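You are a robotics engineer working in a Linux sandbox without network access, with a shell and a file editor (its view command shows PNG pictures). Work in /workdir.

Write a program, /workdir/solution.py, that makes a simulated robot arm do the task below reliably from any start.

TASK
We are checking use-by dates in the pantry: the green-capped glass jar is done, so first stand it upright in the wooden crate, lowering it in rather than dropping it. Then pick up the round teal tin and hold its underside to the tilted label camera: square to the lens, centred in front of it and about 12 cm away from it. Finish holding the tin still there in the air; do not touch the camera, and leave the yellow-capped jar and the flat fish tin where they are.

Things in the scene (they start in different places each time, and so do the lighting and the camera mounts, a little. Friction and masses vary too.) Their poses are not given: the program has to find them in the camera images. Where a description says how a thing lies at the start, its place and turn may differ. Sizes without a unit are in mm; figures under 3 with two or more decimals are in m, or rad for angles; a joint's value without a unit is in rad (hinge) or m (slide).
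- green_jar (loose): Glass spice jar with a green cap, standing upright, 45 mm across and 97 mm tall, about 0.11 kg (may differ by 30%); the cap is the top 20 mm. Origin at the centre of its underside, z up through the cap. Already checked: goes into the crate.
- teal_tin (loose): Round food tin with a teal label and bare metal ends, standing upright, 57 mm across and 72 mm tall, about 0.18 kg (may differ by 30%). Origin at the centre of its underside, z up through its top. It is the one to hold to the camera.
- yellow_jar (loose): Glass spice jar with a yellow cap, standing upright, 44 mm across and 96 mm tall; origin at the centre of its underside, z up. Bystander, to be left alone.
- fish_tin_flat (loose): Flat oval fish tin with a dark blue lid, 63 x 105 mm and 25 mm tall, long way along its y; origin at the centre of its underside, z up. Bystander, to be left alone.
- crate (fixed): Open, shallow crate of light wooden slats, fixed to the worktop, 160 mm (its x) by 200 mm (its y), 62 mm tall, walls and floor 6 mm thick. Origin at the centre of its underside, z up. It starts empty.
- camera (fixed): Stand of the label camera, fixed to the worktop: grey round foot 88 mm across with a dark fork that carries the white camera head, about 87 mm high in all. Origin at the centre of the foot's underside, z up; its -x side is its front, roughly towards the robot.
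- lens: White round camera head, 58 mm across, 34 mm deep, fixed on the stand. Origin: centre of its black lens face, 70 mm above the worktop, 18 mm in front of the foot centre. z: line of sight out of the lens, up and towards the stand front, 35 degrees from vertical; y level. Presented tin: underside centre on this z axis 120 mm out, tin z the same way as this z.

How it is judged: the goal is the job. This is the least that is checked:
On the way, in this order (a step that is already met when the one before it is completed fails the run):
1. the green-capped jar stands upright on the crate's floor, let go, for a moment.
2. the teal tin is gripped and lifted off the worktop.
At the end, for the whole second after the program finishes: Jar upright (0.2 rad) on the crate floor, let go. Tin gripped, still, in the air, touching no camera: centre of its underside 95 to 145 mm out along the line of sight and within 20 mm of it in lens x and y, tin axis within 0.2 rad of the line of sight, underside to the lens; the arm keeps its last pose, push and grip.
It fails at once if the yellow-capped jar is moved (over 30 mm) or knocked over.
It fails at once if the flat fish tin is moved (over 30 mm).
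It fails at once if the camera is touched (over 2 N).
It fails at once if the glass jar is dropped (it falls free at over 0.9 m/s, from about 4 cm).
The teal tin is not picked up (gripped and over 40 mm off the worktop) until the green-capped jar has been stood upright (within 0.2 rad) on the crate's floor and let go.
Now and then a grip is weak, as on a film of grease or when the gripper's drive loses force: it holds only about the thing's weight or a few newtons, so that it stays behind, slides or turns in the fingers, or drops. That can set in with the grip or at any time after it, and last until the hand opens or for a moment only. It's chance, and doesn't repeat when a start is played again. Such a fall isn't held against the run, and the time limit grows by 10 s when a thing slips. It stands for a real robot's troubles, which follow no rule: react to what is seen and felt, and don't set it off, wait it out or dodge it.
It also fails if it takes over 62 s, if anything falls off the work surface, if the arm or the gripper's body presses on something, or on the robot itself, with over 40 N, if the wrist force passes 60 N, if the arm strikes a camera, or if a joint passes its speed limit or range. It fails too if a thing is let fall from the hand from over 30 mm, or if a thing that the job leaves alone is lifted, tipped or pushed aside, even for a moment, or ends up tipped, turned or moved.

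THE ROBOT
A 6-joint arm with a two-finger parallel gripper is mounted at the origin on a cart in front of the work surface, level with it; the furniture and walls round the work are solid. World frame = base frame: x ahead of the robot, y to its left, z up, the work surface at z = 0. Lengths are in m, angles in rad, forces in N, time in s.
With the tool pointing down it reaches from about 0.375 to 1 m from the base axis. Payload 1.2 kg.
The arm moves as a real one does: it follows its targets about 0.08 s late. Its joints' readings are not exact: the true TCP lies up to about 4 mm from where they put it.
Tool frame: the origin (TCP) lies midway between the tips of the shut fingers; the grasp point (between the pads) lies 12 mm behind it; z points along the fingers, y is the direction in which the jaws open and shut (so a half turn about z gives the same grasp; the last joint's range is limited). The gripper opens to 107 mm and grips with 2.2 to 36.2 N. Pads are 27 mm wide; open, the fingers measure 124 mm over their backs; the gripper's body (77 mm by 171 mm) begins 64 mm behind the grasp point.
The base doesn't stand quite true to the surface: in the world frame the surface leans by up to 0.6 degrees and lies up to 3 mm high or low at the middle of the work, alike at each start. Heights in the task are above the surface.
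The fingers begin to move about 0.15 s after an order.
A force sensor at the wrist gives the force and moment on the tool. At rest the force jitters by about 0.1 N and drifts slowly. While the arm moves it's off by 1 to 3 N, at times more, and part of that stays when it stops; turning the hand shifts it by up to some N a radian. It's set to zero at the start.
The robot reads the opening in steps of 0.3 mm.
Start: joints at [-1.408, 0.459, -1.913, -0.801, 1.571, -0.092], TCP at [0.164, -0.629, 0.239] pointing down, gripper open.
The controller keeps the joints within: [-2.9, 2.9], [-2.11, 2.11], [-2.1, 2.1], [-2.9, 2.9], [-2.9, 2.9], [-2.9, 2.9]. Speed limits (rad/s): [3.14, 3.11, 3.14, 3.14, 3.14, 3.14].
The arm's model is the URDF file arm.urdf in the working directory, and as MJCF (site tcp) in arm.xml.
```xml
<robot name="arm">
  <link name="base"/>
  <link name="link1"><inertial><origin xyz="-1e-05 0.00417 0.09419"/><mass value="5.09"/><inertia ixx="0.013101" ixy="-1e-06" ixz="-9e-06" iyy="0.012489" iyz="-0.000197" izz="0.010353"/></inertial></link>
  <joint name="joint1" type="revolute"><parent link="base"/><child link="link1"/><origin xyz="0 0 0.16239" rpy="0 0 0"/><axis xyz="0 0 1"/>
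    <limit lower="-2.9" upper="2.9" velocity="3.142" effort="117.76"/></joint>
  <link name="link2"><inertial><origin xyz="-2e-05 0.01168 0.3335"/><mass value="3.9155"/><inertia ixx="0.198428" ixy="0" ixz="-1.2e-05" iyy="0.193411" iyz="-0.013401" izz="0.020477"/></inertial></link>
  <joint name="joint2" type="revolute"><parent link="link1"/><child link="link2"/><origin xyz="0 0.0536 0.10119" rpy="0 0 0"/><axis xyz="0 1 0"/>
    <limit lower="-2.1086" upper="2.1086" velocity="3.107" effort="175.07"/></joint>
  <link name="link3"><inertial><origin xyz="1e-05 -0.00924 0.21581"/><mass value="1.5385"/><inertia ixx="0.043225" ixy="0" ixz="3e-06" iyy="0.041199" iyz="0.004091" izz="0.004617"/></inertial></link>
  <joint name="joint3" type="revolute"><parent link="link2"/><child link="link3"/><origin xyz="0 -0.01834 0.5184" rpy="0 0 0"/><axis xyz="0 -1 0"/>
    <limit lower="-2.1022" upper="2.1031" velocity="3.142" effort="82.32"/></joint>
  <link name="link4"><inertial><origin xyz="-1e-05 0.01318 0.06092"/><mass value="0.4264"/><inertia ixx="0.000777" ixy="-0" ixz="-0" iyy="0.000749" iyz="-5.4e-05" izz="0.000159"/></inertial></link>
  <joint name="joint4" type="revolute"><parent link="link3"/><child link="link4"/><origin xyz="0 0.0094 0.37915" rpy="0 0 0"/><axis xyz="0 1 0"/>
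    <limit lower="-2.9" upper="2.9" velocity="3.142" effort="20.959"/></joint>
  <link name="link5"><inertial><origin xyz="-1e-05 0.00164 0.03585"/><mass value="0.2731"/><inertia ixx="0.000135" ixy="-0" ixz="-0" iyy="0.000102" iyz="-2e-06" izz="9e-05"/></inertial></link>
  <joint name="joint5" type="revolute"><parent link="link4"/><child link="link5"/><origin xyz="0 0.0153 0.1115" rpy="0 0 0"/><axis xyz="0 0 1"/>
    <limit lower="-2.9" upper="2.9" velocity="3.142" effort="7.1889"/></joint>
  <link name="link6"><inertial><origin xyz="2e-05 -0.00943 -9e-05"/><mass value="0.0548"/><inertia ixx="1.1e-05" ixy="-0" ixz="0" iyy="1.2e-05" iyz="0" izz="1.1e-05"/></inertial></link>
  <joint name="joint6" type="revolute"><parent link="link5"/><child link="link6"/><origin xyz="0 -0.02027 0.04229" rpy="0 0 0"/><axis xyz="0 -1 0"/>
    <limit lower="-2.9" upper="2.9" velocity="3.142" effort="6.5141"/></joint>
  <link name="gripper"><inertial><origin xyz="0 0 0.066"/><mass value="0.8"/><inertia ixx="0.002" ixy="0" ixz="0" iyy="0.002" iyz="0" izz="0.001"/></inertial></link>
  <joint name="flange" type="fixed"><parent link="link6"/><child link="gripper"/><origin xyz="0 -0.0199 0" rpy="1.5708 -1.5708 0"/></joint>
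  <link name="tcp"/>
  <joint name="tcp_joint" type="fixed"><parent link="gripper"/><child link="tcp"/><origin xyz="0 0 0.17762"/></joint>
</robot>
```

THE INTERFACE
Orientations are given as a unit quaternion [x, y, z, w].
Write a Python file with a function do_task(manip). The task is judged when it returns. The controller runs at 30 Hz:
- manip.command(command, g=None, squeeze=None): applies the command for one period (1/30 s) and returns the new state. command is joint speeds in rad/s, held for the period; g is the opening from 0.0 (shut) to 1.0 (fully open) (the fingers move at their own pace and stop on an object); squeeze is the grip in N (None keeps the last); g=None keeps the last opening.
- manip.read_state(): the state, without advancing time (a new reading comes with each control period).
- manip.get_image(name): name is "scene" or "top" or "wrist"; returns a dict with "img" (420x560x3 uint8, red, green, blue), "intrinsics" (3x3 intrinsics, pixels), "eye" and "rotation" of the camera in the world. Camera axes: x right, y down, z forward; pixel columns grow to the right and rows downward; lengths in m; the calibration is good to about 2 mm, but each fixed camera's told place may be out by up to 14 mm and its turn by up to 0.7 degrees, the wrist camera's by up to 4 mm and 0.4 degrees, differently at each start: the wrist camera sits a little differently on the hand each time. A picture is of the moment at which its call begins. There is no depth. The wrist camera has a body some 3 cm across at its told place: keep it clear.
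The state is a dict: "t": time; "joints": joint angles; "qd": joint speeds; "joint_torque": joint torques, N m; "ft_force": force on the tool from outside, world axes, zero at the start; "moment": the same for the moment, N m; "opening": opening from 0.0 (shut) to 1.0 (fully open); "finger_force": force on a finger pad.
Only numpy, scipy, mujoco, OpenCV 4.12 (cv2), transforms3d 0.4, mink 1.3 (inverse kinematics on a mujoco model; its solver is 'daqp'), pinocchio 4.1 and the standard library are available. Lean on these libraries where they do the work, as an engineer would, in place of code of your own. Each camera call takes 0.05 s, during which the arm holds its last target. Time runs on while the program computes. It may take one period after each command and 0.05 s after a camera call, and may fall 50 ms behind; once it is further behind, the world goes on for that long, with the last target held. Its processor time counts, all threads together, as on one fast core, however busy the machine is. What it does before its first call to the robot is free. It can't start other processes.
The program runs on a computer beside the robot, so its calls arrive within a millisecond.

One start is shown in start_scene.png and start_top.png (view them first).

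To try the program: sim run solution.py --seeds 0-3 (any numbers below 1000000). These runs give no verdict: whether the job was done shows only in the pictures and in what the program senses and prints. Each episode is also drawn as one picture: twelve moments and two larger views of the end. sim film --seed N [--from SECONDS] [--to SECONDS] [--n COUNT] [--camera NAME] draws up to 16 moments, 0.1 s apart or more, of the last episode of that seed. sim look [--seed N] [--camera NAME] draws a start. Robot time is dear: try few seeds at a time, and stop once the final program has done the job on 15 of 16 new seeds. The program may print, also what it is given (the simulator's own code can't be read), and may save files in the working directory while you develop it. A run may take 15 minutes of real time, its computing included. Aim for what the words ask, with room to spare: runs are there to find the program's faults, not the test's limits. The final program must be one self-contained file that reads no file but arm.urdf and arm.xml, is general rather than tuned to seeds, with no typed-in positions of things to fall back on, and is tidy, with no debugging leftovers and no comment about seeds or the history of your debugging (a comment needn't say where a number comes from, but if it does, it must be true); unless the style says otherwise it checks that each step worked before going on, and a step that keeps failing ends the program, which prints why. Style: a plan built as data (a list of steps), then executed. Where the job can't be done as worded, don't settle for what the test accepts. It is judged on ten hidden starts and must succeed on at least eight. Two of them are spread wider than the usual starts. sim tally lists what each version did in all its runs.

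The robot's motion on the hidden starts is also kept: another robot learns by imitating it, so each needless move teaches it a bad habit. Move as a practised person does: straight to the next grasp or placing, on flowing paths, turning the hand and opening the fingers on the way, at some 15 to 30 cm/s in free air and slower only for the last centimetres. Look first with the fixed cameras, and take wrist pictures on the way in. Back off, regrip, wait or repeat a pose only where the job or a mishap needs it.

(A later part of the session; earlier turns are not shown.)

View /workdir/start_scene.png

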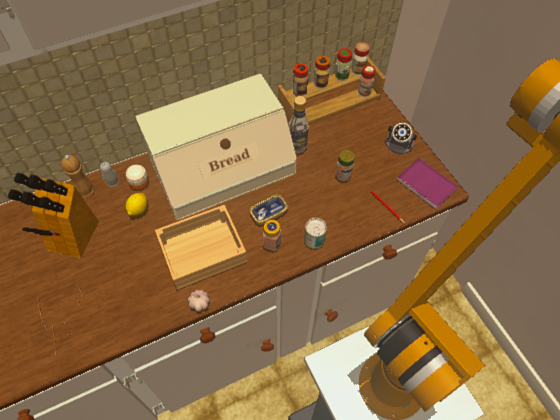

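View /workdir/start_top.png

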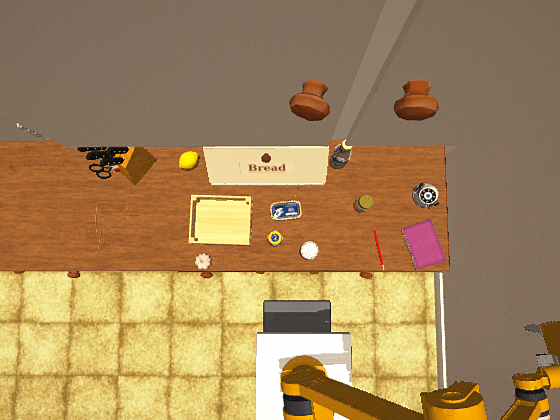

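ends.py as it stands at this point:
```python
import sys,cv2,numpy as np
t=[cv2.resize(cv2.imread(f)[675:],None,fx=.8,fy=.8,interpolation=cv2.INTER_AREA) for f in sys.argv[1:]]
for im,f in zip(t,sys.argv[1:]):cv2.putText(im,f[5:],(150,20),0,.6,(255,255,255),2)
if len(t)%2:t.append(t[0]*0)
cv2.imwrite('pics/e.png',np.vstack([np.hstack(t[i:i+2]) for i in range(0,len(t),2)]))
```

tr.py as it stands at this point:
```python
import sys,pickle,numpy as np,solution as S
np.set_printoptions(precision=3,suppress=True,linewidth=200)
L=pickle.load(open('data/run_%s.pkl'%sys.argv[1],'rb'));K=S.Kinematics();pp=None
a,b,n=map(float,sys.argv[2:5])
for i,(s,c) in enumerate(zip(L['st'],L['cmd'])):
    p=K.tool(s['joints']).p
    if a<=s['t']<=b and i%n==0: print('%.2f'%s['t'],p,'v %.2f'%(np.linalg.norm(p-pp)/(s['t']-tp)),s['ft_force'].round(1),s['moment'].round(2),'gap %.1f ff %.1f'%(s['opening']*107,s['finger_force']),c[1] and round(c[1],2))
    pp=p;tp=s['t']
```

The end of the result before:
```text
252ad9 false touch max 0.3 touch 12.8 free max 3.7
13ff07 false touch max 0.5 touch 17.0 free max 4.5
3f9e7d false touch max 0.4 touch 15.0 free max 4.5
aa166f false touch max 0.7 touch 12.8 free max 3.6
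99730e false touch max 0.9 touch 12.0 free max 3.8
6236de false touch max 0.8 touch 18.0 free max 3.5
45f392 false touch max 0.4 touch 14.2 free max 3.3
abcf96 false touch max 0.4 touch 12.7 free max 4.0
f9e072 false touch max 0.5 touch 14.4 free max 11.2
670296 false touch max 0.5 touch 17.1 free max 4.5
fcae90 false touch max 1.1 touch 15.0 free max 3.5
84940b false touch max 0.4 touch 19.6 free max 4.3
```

```bash
cd /workdir; sim run solution.py --seeds 100-107 | tee o.txt | grep -v drawn; python3 ends.py $(grep -o 'pics/film.*png' o.txt)
```

View /workdir/pics/e.png

```text
seed 100: ran (16.52 s, 0.23 s of it while the program computed)
  peaks (forces smoothed over 0.04 s; joint_speed as a share of its limit): {'wrist_N': 10.83, 'joint_speed': 0.52}
  printed:
    15.2 s: done
seed 101: ran (17.02 s, 0.25 s of it while the program computed)
  peaks (forces smoothed over 0.04 s; joint_speed as a share of its limit): {'wrist_N': 10.42, 'joint_speed': 0.51}
  printed:
    15.7 s: done
seed 102: ran (16.44 s, 0.23 s of it while the program computed)
  peaks (forces smoothed over 0.04 s; joint_speed as a share of its limit): {'wrist_N': 14.06, 'joint_speed': 0.52}
  printed:
    15.1 s: done
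seed 103: ran (16.73 s, 0.22 s of it while the program computed)
  peaks (forces smoothed over 0.04 s; joint_speed as a share of its limit): {'wrist_N': 9.29, 'joint_speed': 0.52}
  printed:
    15.4 s: done
seed 104: ran (15.69 s, 0.14 s of it while the program computed)
  peaks (forces smoothed over 0.04 s; joint_speed as a share of its limit): {'wrist_N': 11.31, 'joint_speed': 0.52}
  printed:
    14.3 s: done
seed 105: ran (17.11 s, 0.23 s of it while the program computed)
  peaks (forces smoothed over 0.04 s; joint_speed as a share of its limit): {'wrist_N': 10.69, 'joint_speed': 0.52}
  printed:
    15.8 s: done
seed 106: ran (15.91 s, 0.24 s of it while the program computed)
  peaks (forces smoothed over 0.04 s; joint_speed as a share of its limit): {'wrist_N': 12.41, 'joint_speed': 0.52}
  printed:
    14.6 s: done
seed 107: ran (19.13 s, 0.27 s of it while the program computed)
  peaks (forces smoothed over 0.04 s; joint_speed as a share of its limit): {'wrist_N': 10.14, 'joint_speed': 0.51}
  printed:
    5.8 s, stand the jar in the crate: the grip on the jar has gone weak
    17.8 s: done
8 run
```

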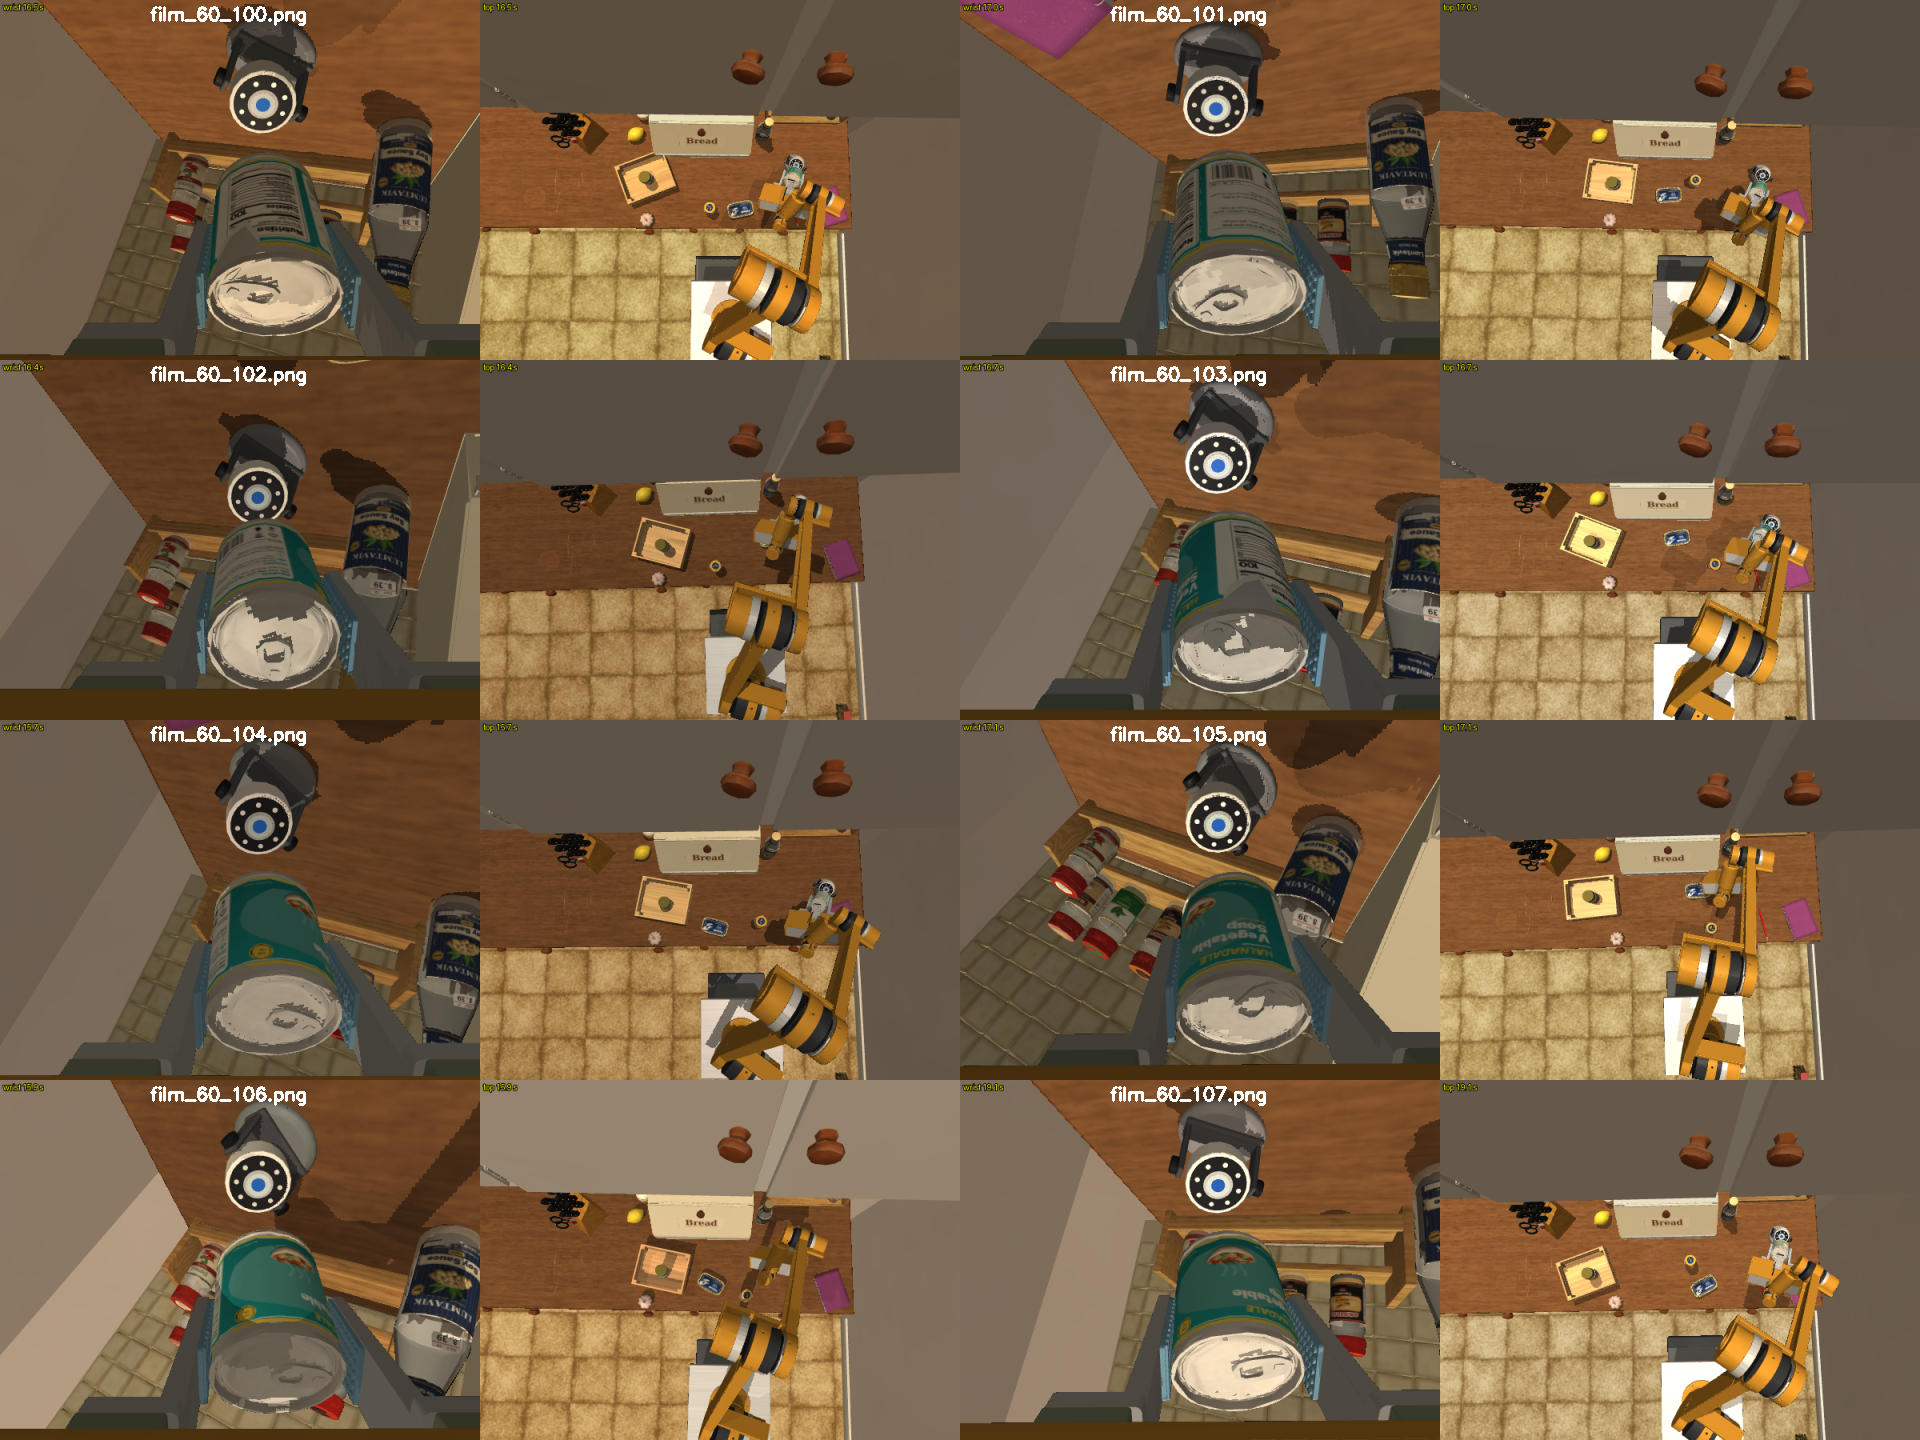

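```bash
cd /workdir; sim run solution.py --seeds 108-115 | tee o.txt | grep -v drawn; python3 ends.py $(grep -o 'pics/film.*png' o.txt); for s in $(seq 100 115); do sim look --seed $s --camera top >/dev/null; done; python3 - <<'E'
import cv2,glob,numpy as np
o=[]
for s in range(100,116):
    a=cv2.imread('pics/look_%d.png'%s);b=cv2.imread(glob.glob('pics/film_*_%d.png'%s)[0])[675:,600:]
    a=cv2.resize(a,b.shape[1::-1],interpolation=cv2.INTER_CUBIC);g=[cv2.GaussianBlur(x[...,1],(0,0),.7).astype('f4') for x in(a,b)];g=[x/np.median(x[200:280,20:120])*90 for x in g]
    o.append(cv2.resize(np.dstack([g[0],g[1],g[0]]).clip(0,255).astype('u1')[150:320,150:480],None,fx=1.5,fy=1.5,interpolation=cv2.INTER_CUBIC))
cv2.imwrite('pics/r.png',np.vstack([np.hstack(o[i:i+4]) for i in range(0,16,4)]))
E
```

View /workdir/pics/e.png

View /workdir/pics/r.png

```text
seed 108: ran (16.69 s, 0.28 s of it while the program computed)
  peaks (forces smoothed over 0.04 s; joint_speed as a share of its limit): {'wrist_N': 10.21, 'joint_speed': 0.52}
  printed:
    15.3 s: done
seed 109: ran (15.99 s, 0.24 s of it while the program computed)
  peaks (forces smoothed over 0.04 s; joint_speed as a share of its limit): {'wrist_N': 12.18, 'joint_speed': 0.52}
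  printed:
    14.6 s: done
seed 110: ran (15.89 s, 0.24 s of it while the program computed)
  peaks (forces smoothed over 0.04 s; joint_speed as a share of its limit): {'wrist_N': 10.45, 'joint_speed': 0.52}
  printed:
    14.5 s: done
seed 111: ran (17.07 s, 0.29 s of it while the program computed)
  peaks (forces smoothed over 0.04 s; joint_speed as a share of its limit): {'wrist_N': 10.08, 'joint_speed': 0.51}
  printed:
    15.7 s: done
seed 112: ran (16.88 s, 0.25 s of it while the program computed)
  peaks (forces smoothed over 0.04 s; joint_speed as a share of its limit): {'wrist_N': 10.6, 'joint_speed': 0.52}
  printed:
    15.5 s: done
seed 113: ran (18.55 s, 0.23 s of it while the program computed)
  peaks (forces smoothed over 0.04 s; joint_speed as a share of its limit): {'wrist_N': 11.46, 'joint_speed': 0.52}
  printed:
    13.6 s, hold the tin to the lens: the tin is sliding in the fingers
    17.2 s: done
seed 114: ran (17.03 s, 0.32 s of it while the program computed)
  peaks (forces smoothed over 0.04 s; joint_speed as a share of its limit): {'wrist_N': 10.16, 'joint_speed': 0.52}
  printed:
    15.7 s: done
seed 115: ran (16.0 s, 0.25 s of it while the program computed)
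  peaks (forces smoothed over 0.04 s; joint_speed as a share of its limit): {'wrist_N': 12.82, 'joint_speed': 0.52}
  printed:
    14.7 s: done
8 run
[ WARN:0@0.016] global loadsave.cpp:275 findDecoder imread_('pics/look_100.png'): can't open/read file: check file path/integrity
Traceback (most recent call last):
  File "<stdin>", line 5, in <module>
cv2.error: OpenCV(4.12.0) /io/opencv/modules/imgproc/src/resize.cpp:4208: error: (-215:Assertion failed) !ssize.empty() in function 'resize'
```

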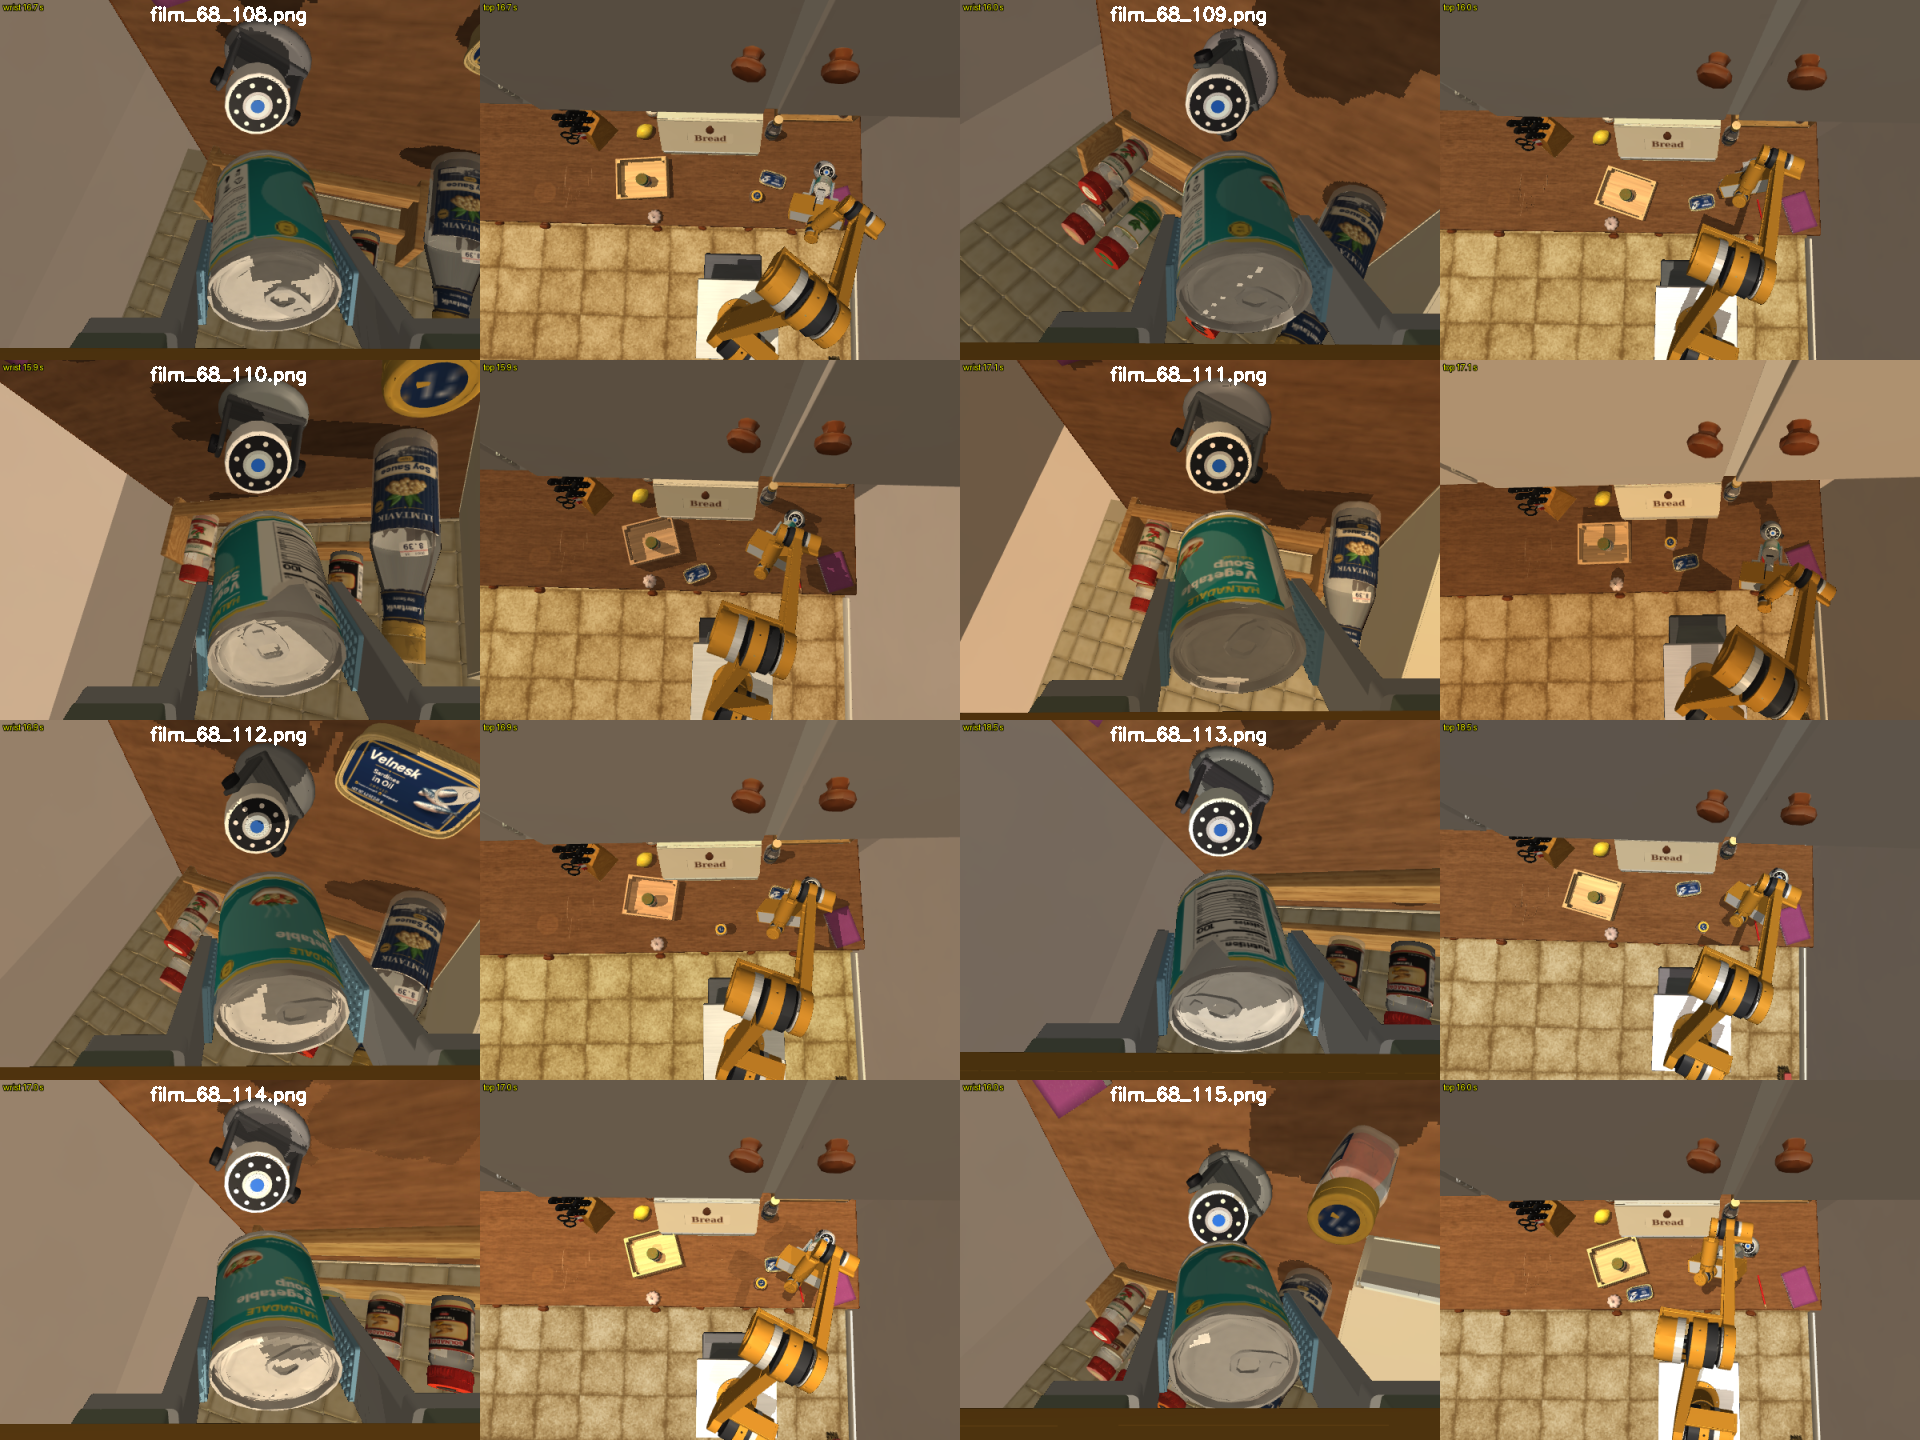

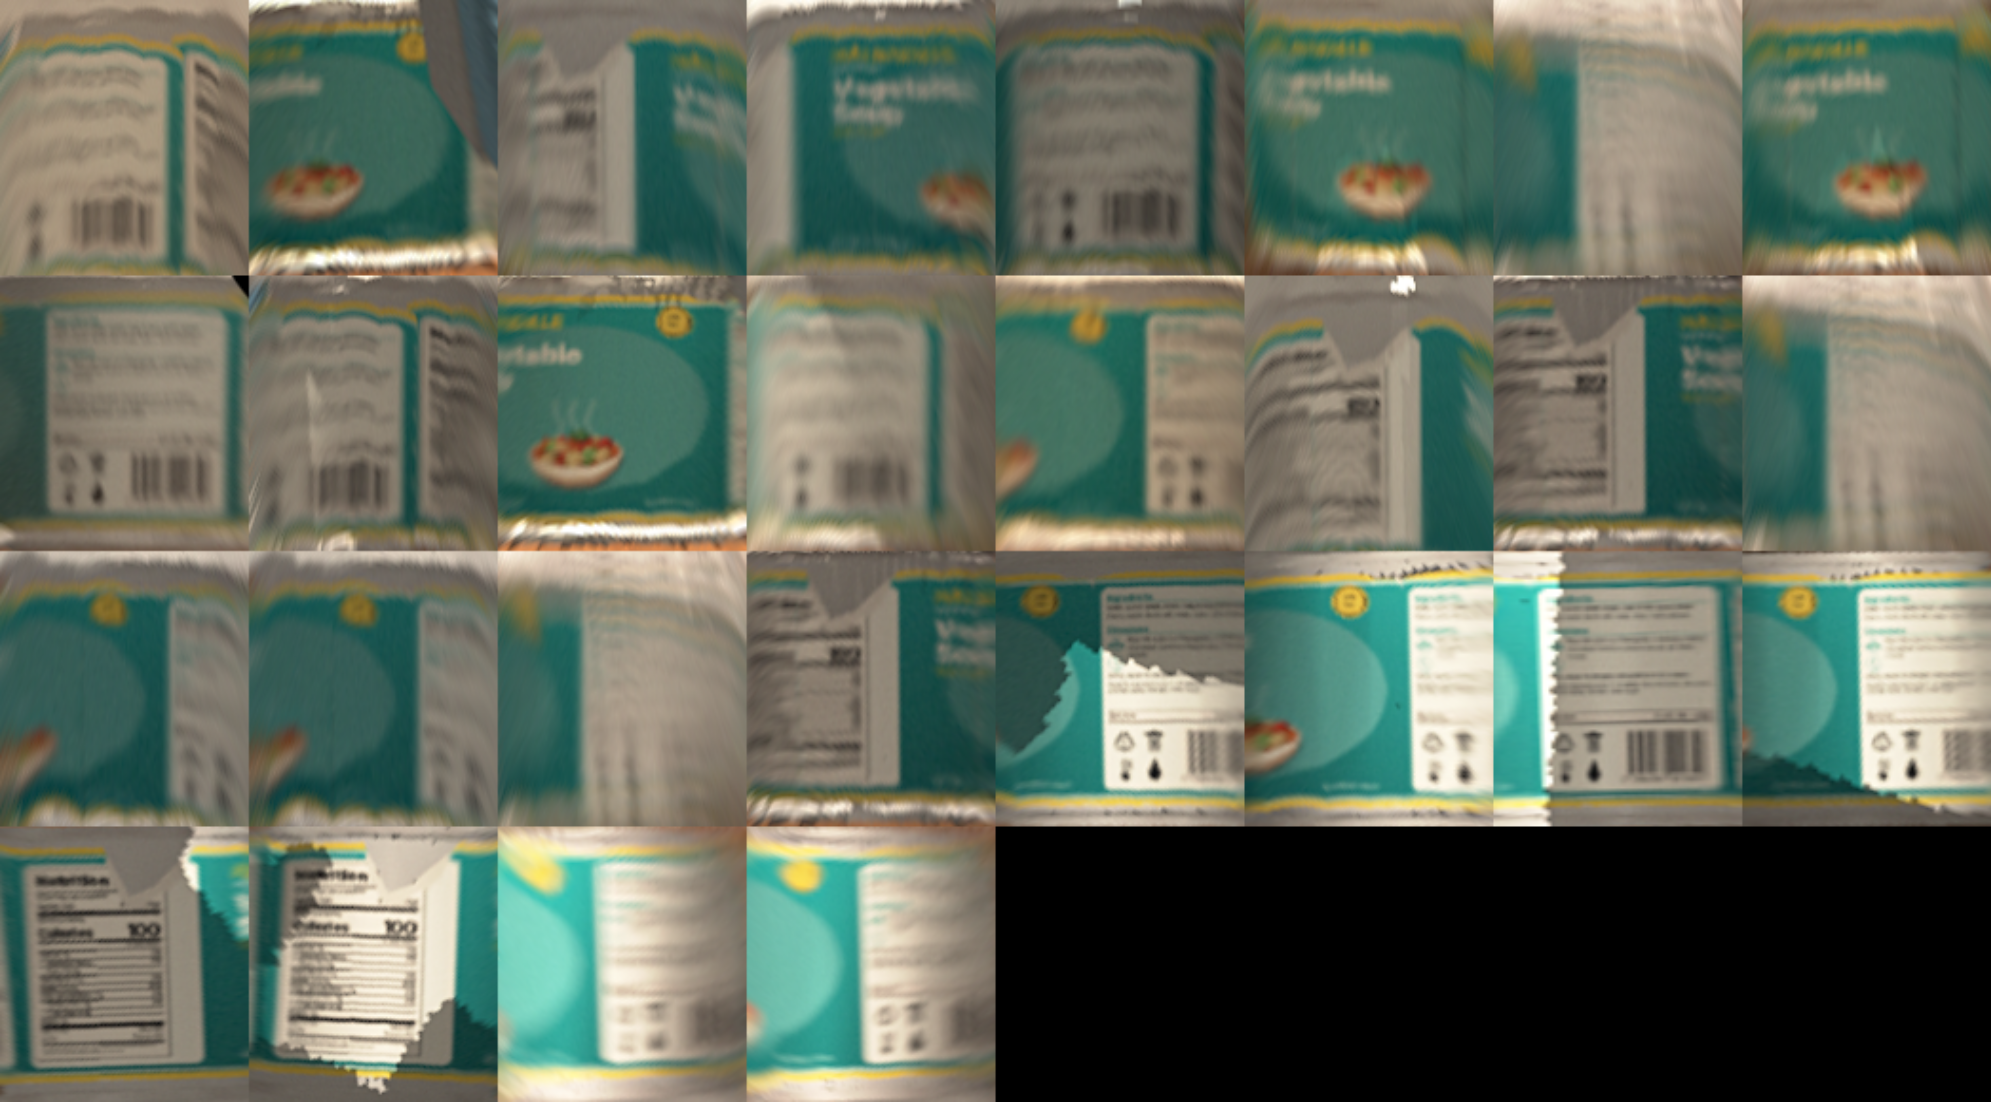

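```bash
cd /workdir; ls -tr pics/look_* | tail -16 > looks.txt; python3 - <<'E'
import cv2,glob,numpy as np,pickle,solution as S
o=[]
for s,f in zip(range(100,116),sorted(open('looks.txt').read().split(),key=lambda f:int(f[10:-4]))):
    a=cv2.imread(f);b=cv2.imread(glob.glob('pics/film_*_%d.png'%s)[0])[675:,600:]
    a=cv2.resize(a,b.shape[1::-1],interpolation=cv2.INTER_CUBIC);g=[cv2.GaussianBlur(x[...,1],(0,0),.7).astype('f4') for x in(a,b)];g=[x/np.median(x[200:280,20:120])*90 for x in g]
    o.append(cv2.resize(np.dstack([g[0],g[1],g[0]]).clip(0,255).astype('u1')[150:320,150:480],None,fx=1.5,fy=1.5,interpolation=cv2.INTER_CUBIC))
cv2.imwrite('pics/r.png',np.vstack([np.hstack(o[i:i+4]) for i in range(0,16,4)]))
# free 6-dof lens fit (height not assumed) in the last wrist picture
from scipy.optimize import minimize
K=S.Kinematics();np.set_printoptions(precision=1,suppress=True)
for f in '13ff07 3f9e7d aa166f 99730e 6236de 45f392 abcf96 670296'.split():
    L=pickle.load(open('data/run_%s.pkl'%f,'rb'));v=S.View(L['im'][-1][3]);st=L['st']
    g=K.tool([s for s in st if s['finger_force']>25][2]['joints']);held=g.inverse()@S.Pose(np.r_[g.apply(S.GRASP_POINT)[:2],0]);tin=K.tool(st[-1]['joints'])@held
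    yaw=S.bearing(-tin.R[:,2]);c=tin.p-.12*tin.R[:,2];c[:2]=S.match_lens(v,c[:2],yaw,.02)[1]
    def cost(x):
        R=S.turn(yaw+x[3]*.01,-S.LENS_TILT);p=c+x[:3]*.001;im=v.rectified(p-.03*(R[:,0]+R[:,1]),R[:,0]*.001,R[:,1]*.001,(61,61))[...,1]
        m=np.hypot(*np.mgrid[-30:31,-30:31])<28.5;return -np.corrcoef(im[m],S.LENS_FACE[m])[0,1]
    r=minimize(cost,np.zeros(4),method='Nelder-Mead',options=dict(initial_simplex=np.vstack([np.zeros(4),np.eye(4)*3]),maxiter=800));x=r.x
    rel=S.Pose(c+x[:3]*.001,S.turn(yaw+x[3]*.01,-S.LENS_TILT)).inverse()@tin;print(f,rel.p*1e3,'axis %.3f'%rel.lean,'ncc %.2f'%-r.fun)
E
sim tally solution.py | tail -8; grep -n "print\|seed [0-9]" solution.py
```

View /workdir/pics/r.png

```text
13ff07 [ -1.   -1.4 124.7] axis 0.001 ncc 0.95
3f9e7d [  3.9  -1.1 115. ] axis 0.011 ncc 0.95
aa166f [  3.8   1.2 115.4] axis 0.003 ncc 0.95
99730e [  4.8  -0.1 113.9] axis 0.002 ncc 0.94
6236de [  3.1  -2.2 117.3] axis 0.001 ncc 0.94
45f392 [  4.6  -1.8 116.6] axis 0.005 ncc 0.91
abcf96 [  2.1  -1.2 116.9] axis 0.008 ncc 0.96
670296 [ -2.1  -1.8 125.4] axis 0.004 ncc 0.95
version 15, fb.py: 2 runs, on seeds 5,7; peak wrist force 2 N, highest fall 94 mm, largest shift of a thing to be left alone 5 mm
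version 16, fa.py: 2 runs, on seeds 2,11; peak wrist force 12 N, highest fall 89 mm, largest shift of a thing to be left alone 0 mm
version 17, fb.py: 2 runs, on seeds 5,7; peak wrist force 12 N, highest fall 77 mm, largest shift of a thing to be left alone 0 mm
version 18, fa.py: 1 runs, on seeds 0; peak wrist force 10 N, highest fall 0 mm, largest shift of a thing to be left alone 0 mm
version 19, fb.py: 1 runs, on seeds 9; peak wrist force 10 N, highest fall 1 mm, largest shift of a thing to be left alone 0 mm
version 20, fa.py: 1 runs, on seeds 0; peak wrist force 9 N, highest fall 1 mm, largest shift of a thing to be left alone 0 mm
version 21, fb.py: 1 runs, on seeds 9; peak wrist force 10 N, highest fall 1 mm, largest shift of a thing to be left alone 0 mm
version 22, solution.py as it stands: 16 runs, on seeds 100-115; peak wrist force 14 N, highest fall 0 mm, largest shift of a thing to be left alone 0 mm
419:    label[28:62, 175:255, 3] = -0.3                             # small print
1198:            print(f"{job.arm.state['t']:.1f} s, {step.name}: {mishap}")
1200:                print(f"Giving up: '{step.name}' failed {MAX_FAILURES} times.")
1205:    print(f"{job.arm.state['t']:.1f} s: done")
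```

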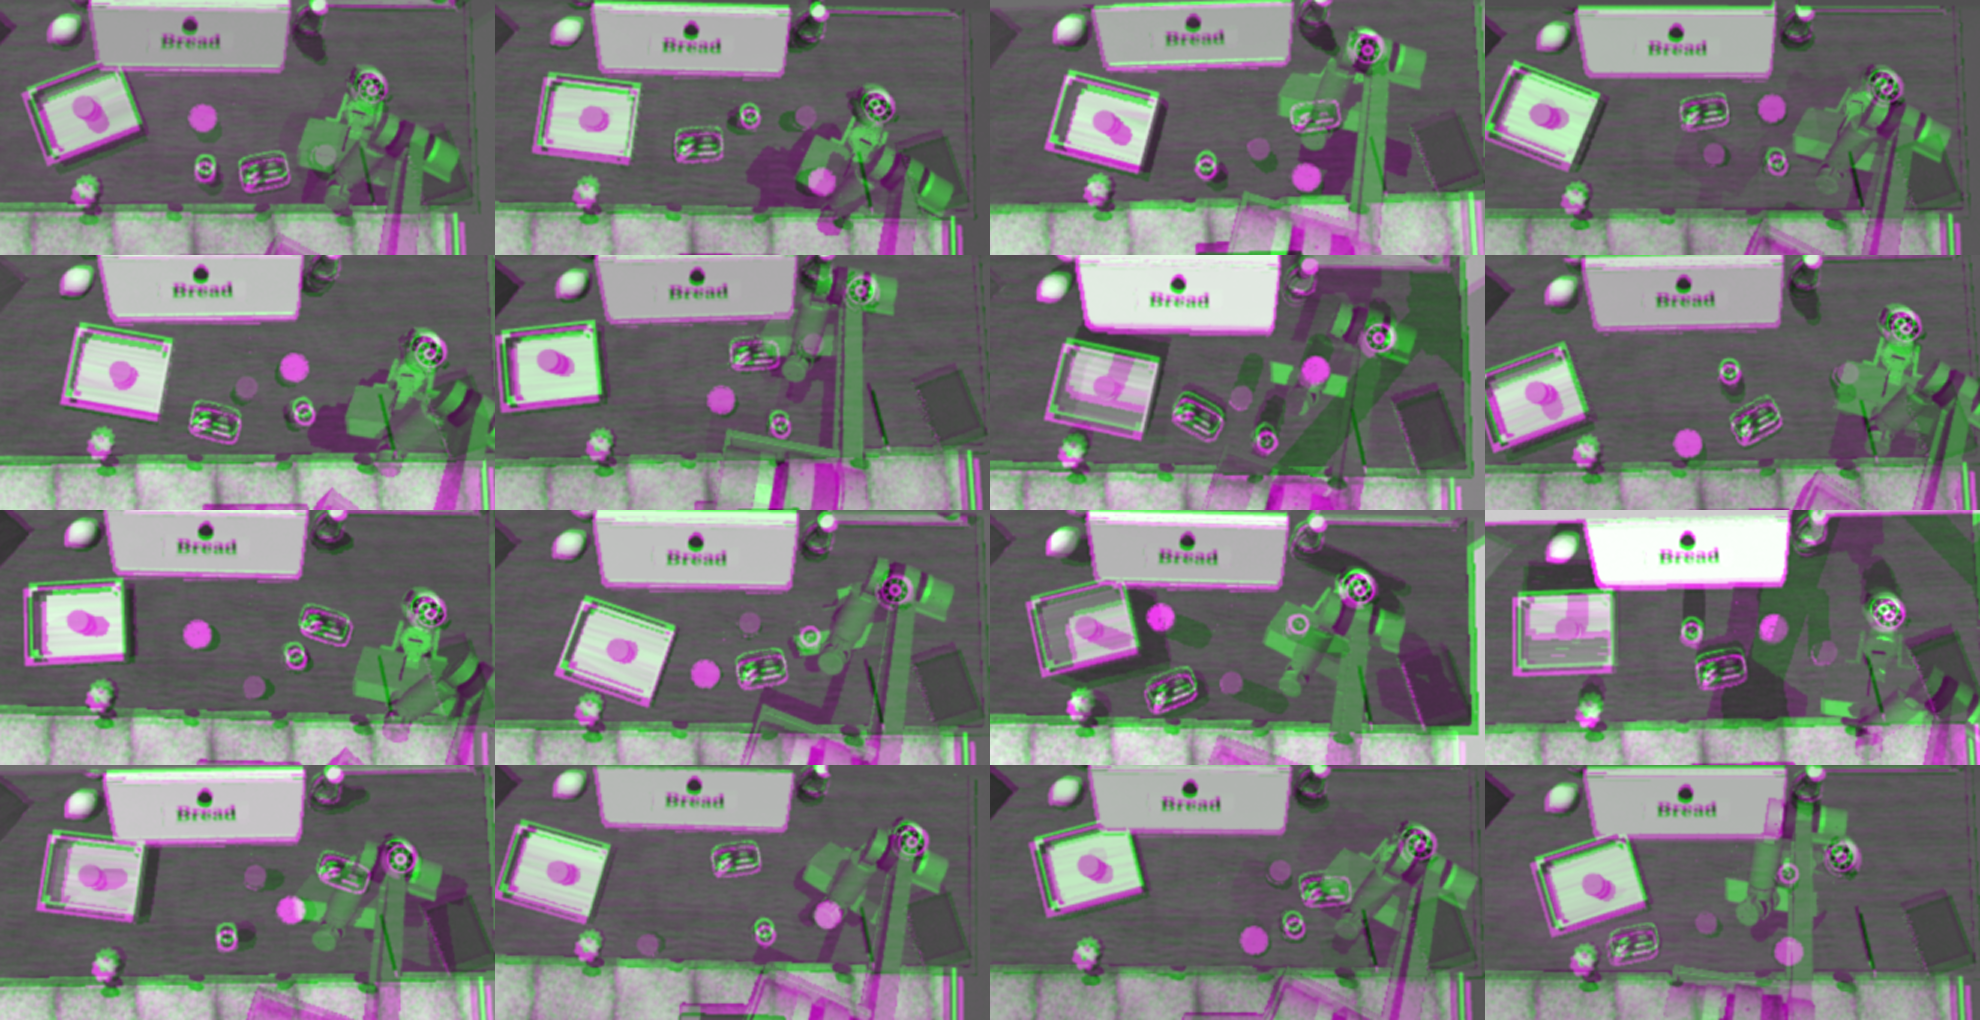

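```bash
cd /workdir; sim tally; mkdir -p dev; for f in *.py *.sh o.txt looks.txt p1 p2 p3 data; do [ $f = solution.py ] || mv $f dev/; done; rm -rf __pycache__; ls
```

```text
versions 1-10: 36 runs
version 11, fb.py: 2 runs, on seeds 11-12; peak wrist force 11 N, highest fall 0 mm, largest shift of a thing to be left alone 0 mm
version 12, fa.py: 1 runs, on seeds 10; peak wrist force 12 N, highest fall 0 mm, largest shift of a thing to be left alone 0 mm
version 13, fb.py: 1 runs, on seeds 11; peak wrist force 10 N, highest fall 0 mm, largest shift of a thing to be left alone 0 mm
version 14, fa.py: 2 runs, on seeds 11-12; peak wrist force 11 N, highest fall 77 mm, largest shift of a thing to be left alone 2 mm
version 15, fb.py: 2 runs, on seeds 5,7; peak wrist force 2 N, highest fall 94 mm, largest shift of a thing to be left alone 5 mm
version 16, fa.py: 2 runs, on seeds 2,11; peak wrist force 12 N, highest fall 89 mm, largest shift of a thing to be left alone 0 mm
version 17, fb.py: 2 runs, on seeds 5,7; peak wrist force 12 N, highest fall 77 mm, largest shift of a thing to be left alone 0 mm
version 18, fa.py: 1 runs, on seeds 0; peak wrist force 10 N, highest fall 0 mm, largest shift of a thing to be left alone 0 mm
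version 19, fb.py: 1 runs, on seeds 9; peak wrist force 10 N, highest fall 1 mm, largest shift of a thing to be left alone 0 mm
version 20, fa.py: 1 runs, on seeds 0; peak wrist force 9 N, highest fall 1 mm, largest shift of a thing to be left alone 0 mm
version 21, fb.py: 1 runs, on seeds 9; peak wrist force 10 N, highest fall 1 mm, largest shift of a thing to be left alone 0 mm
version 22, solution.py as it stands: 16 runs, on seeds 100-115; peak wrist force 14 N, highest fall 0 mm, largest shift of a thing to be left alone 0 mm
arm.urdf
arm.xml
dev
pics
solution.py
start_scene.png
start_top.png
```

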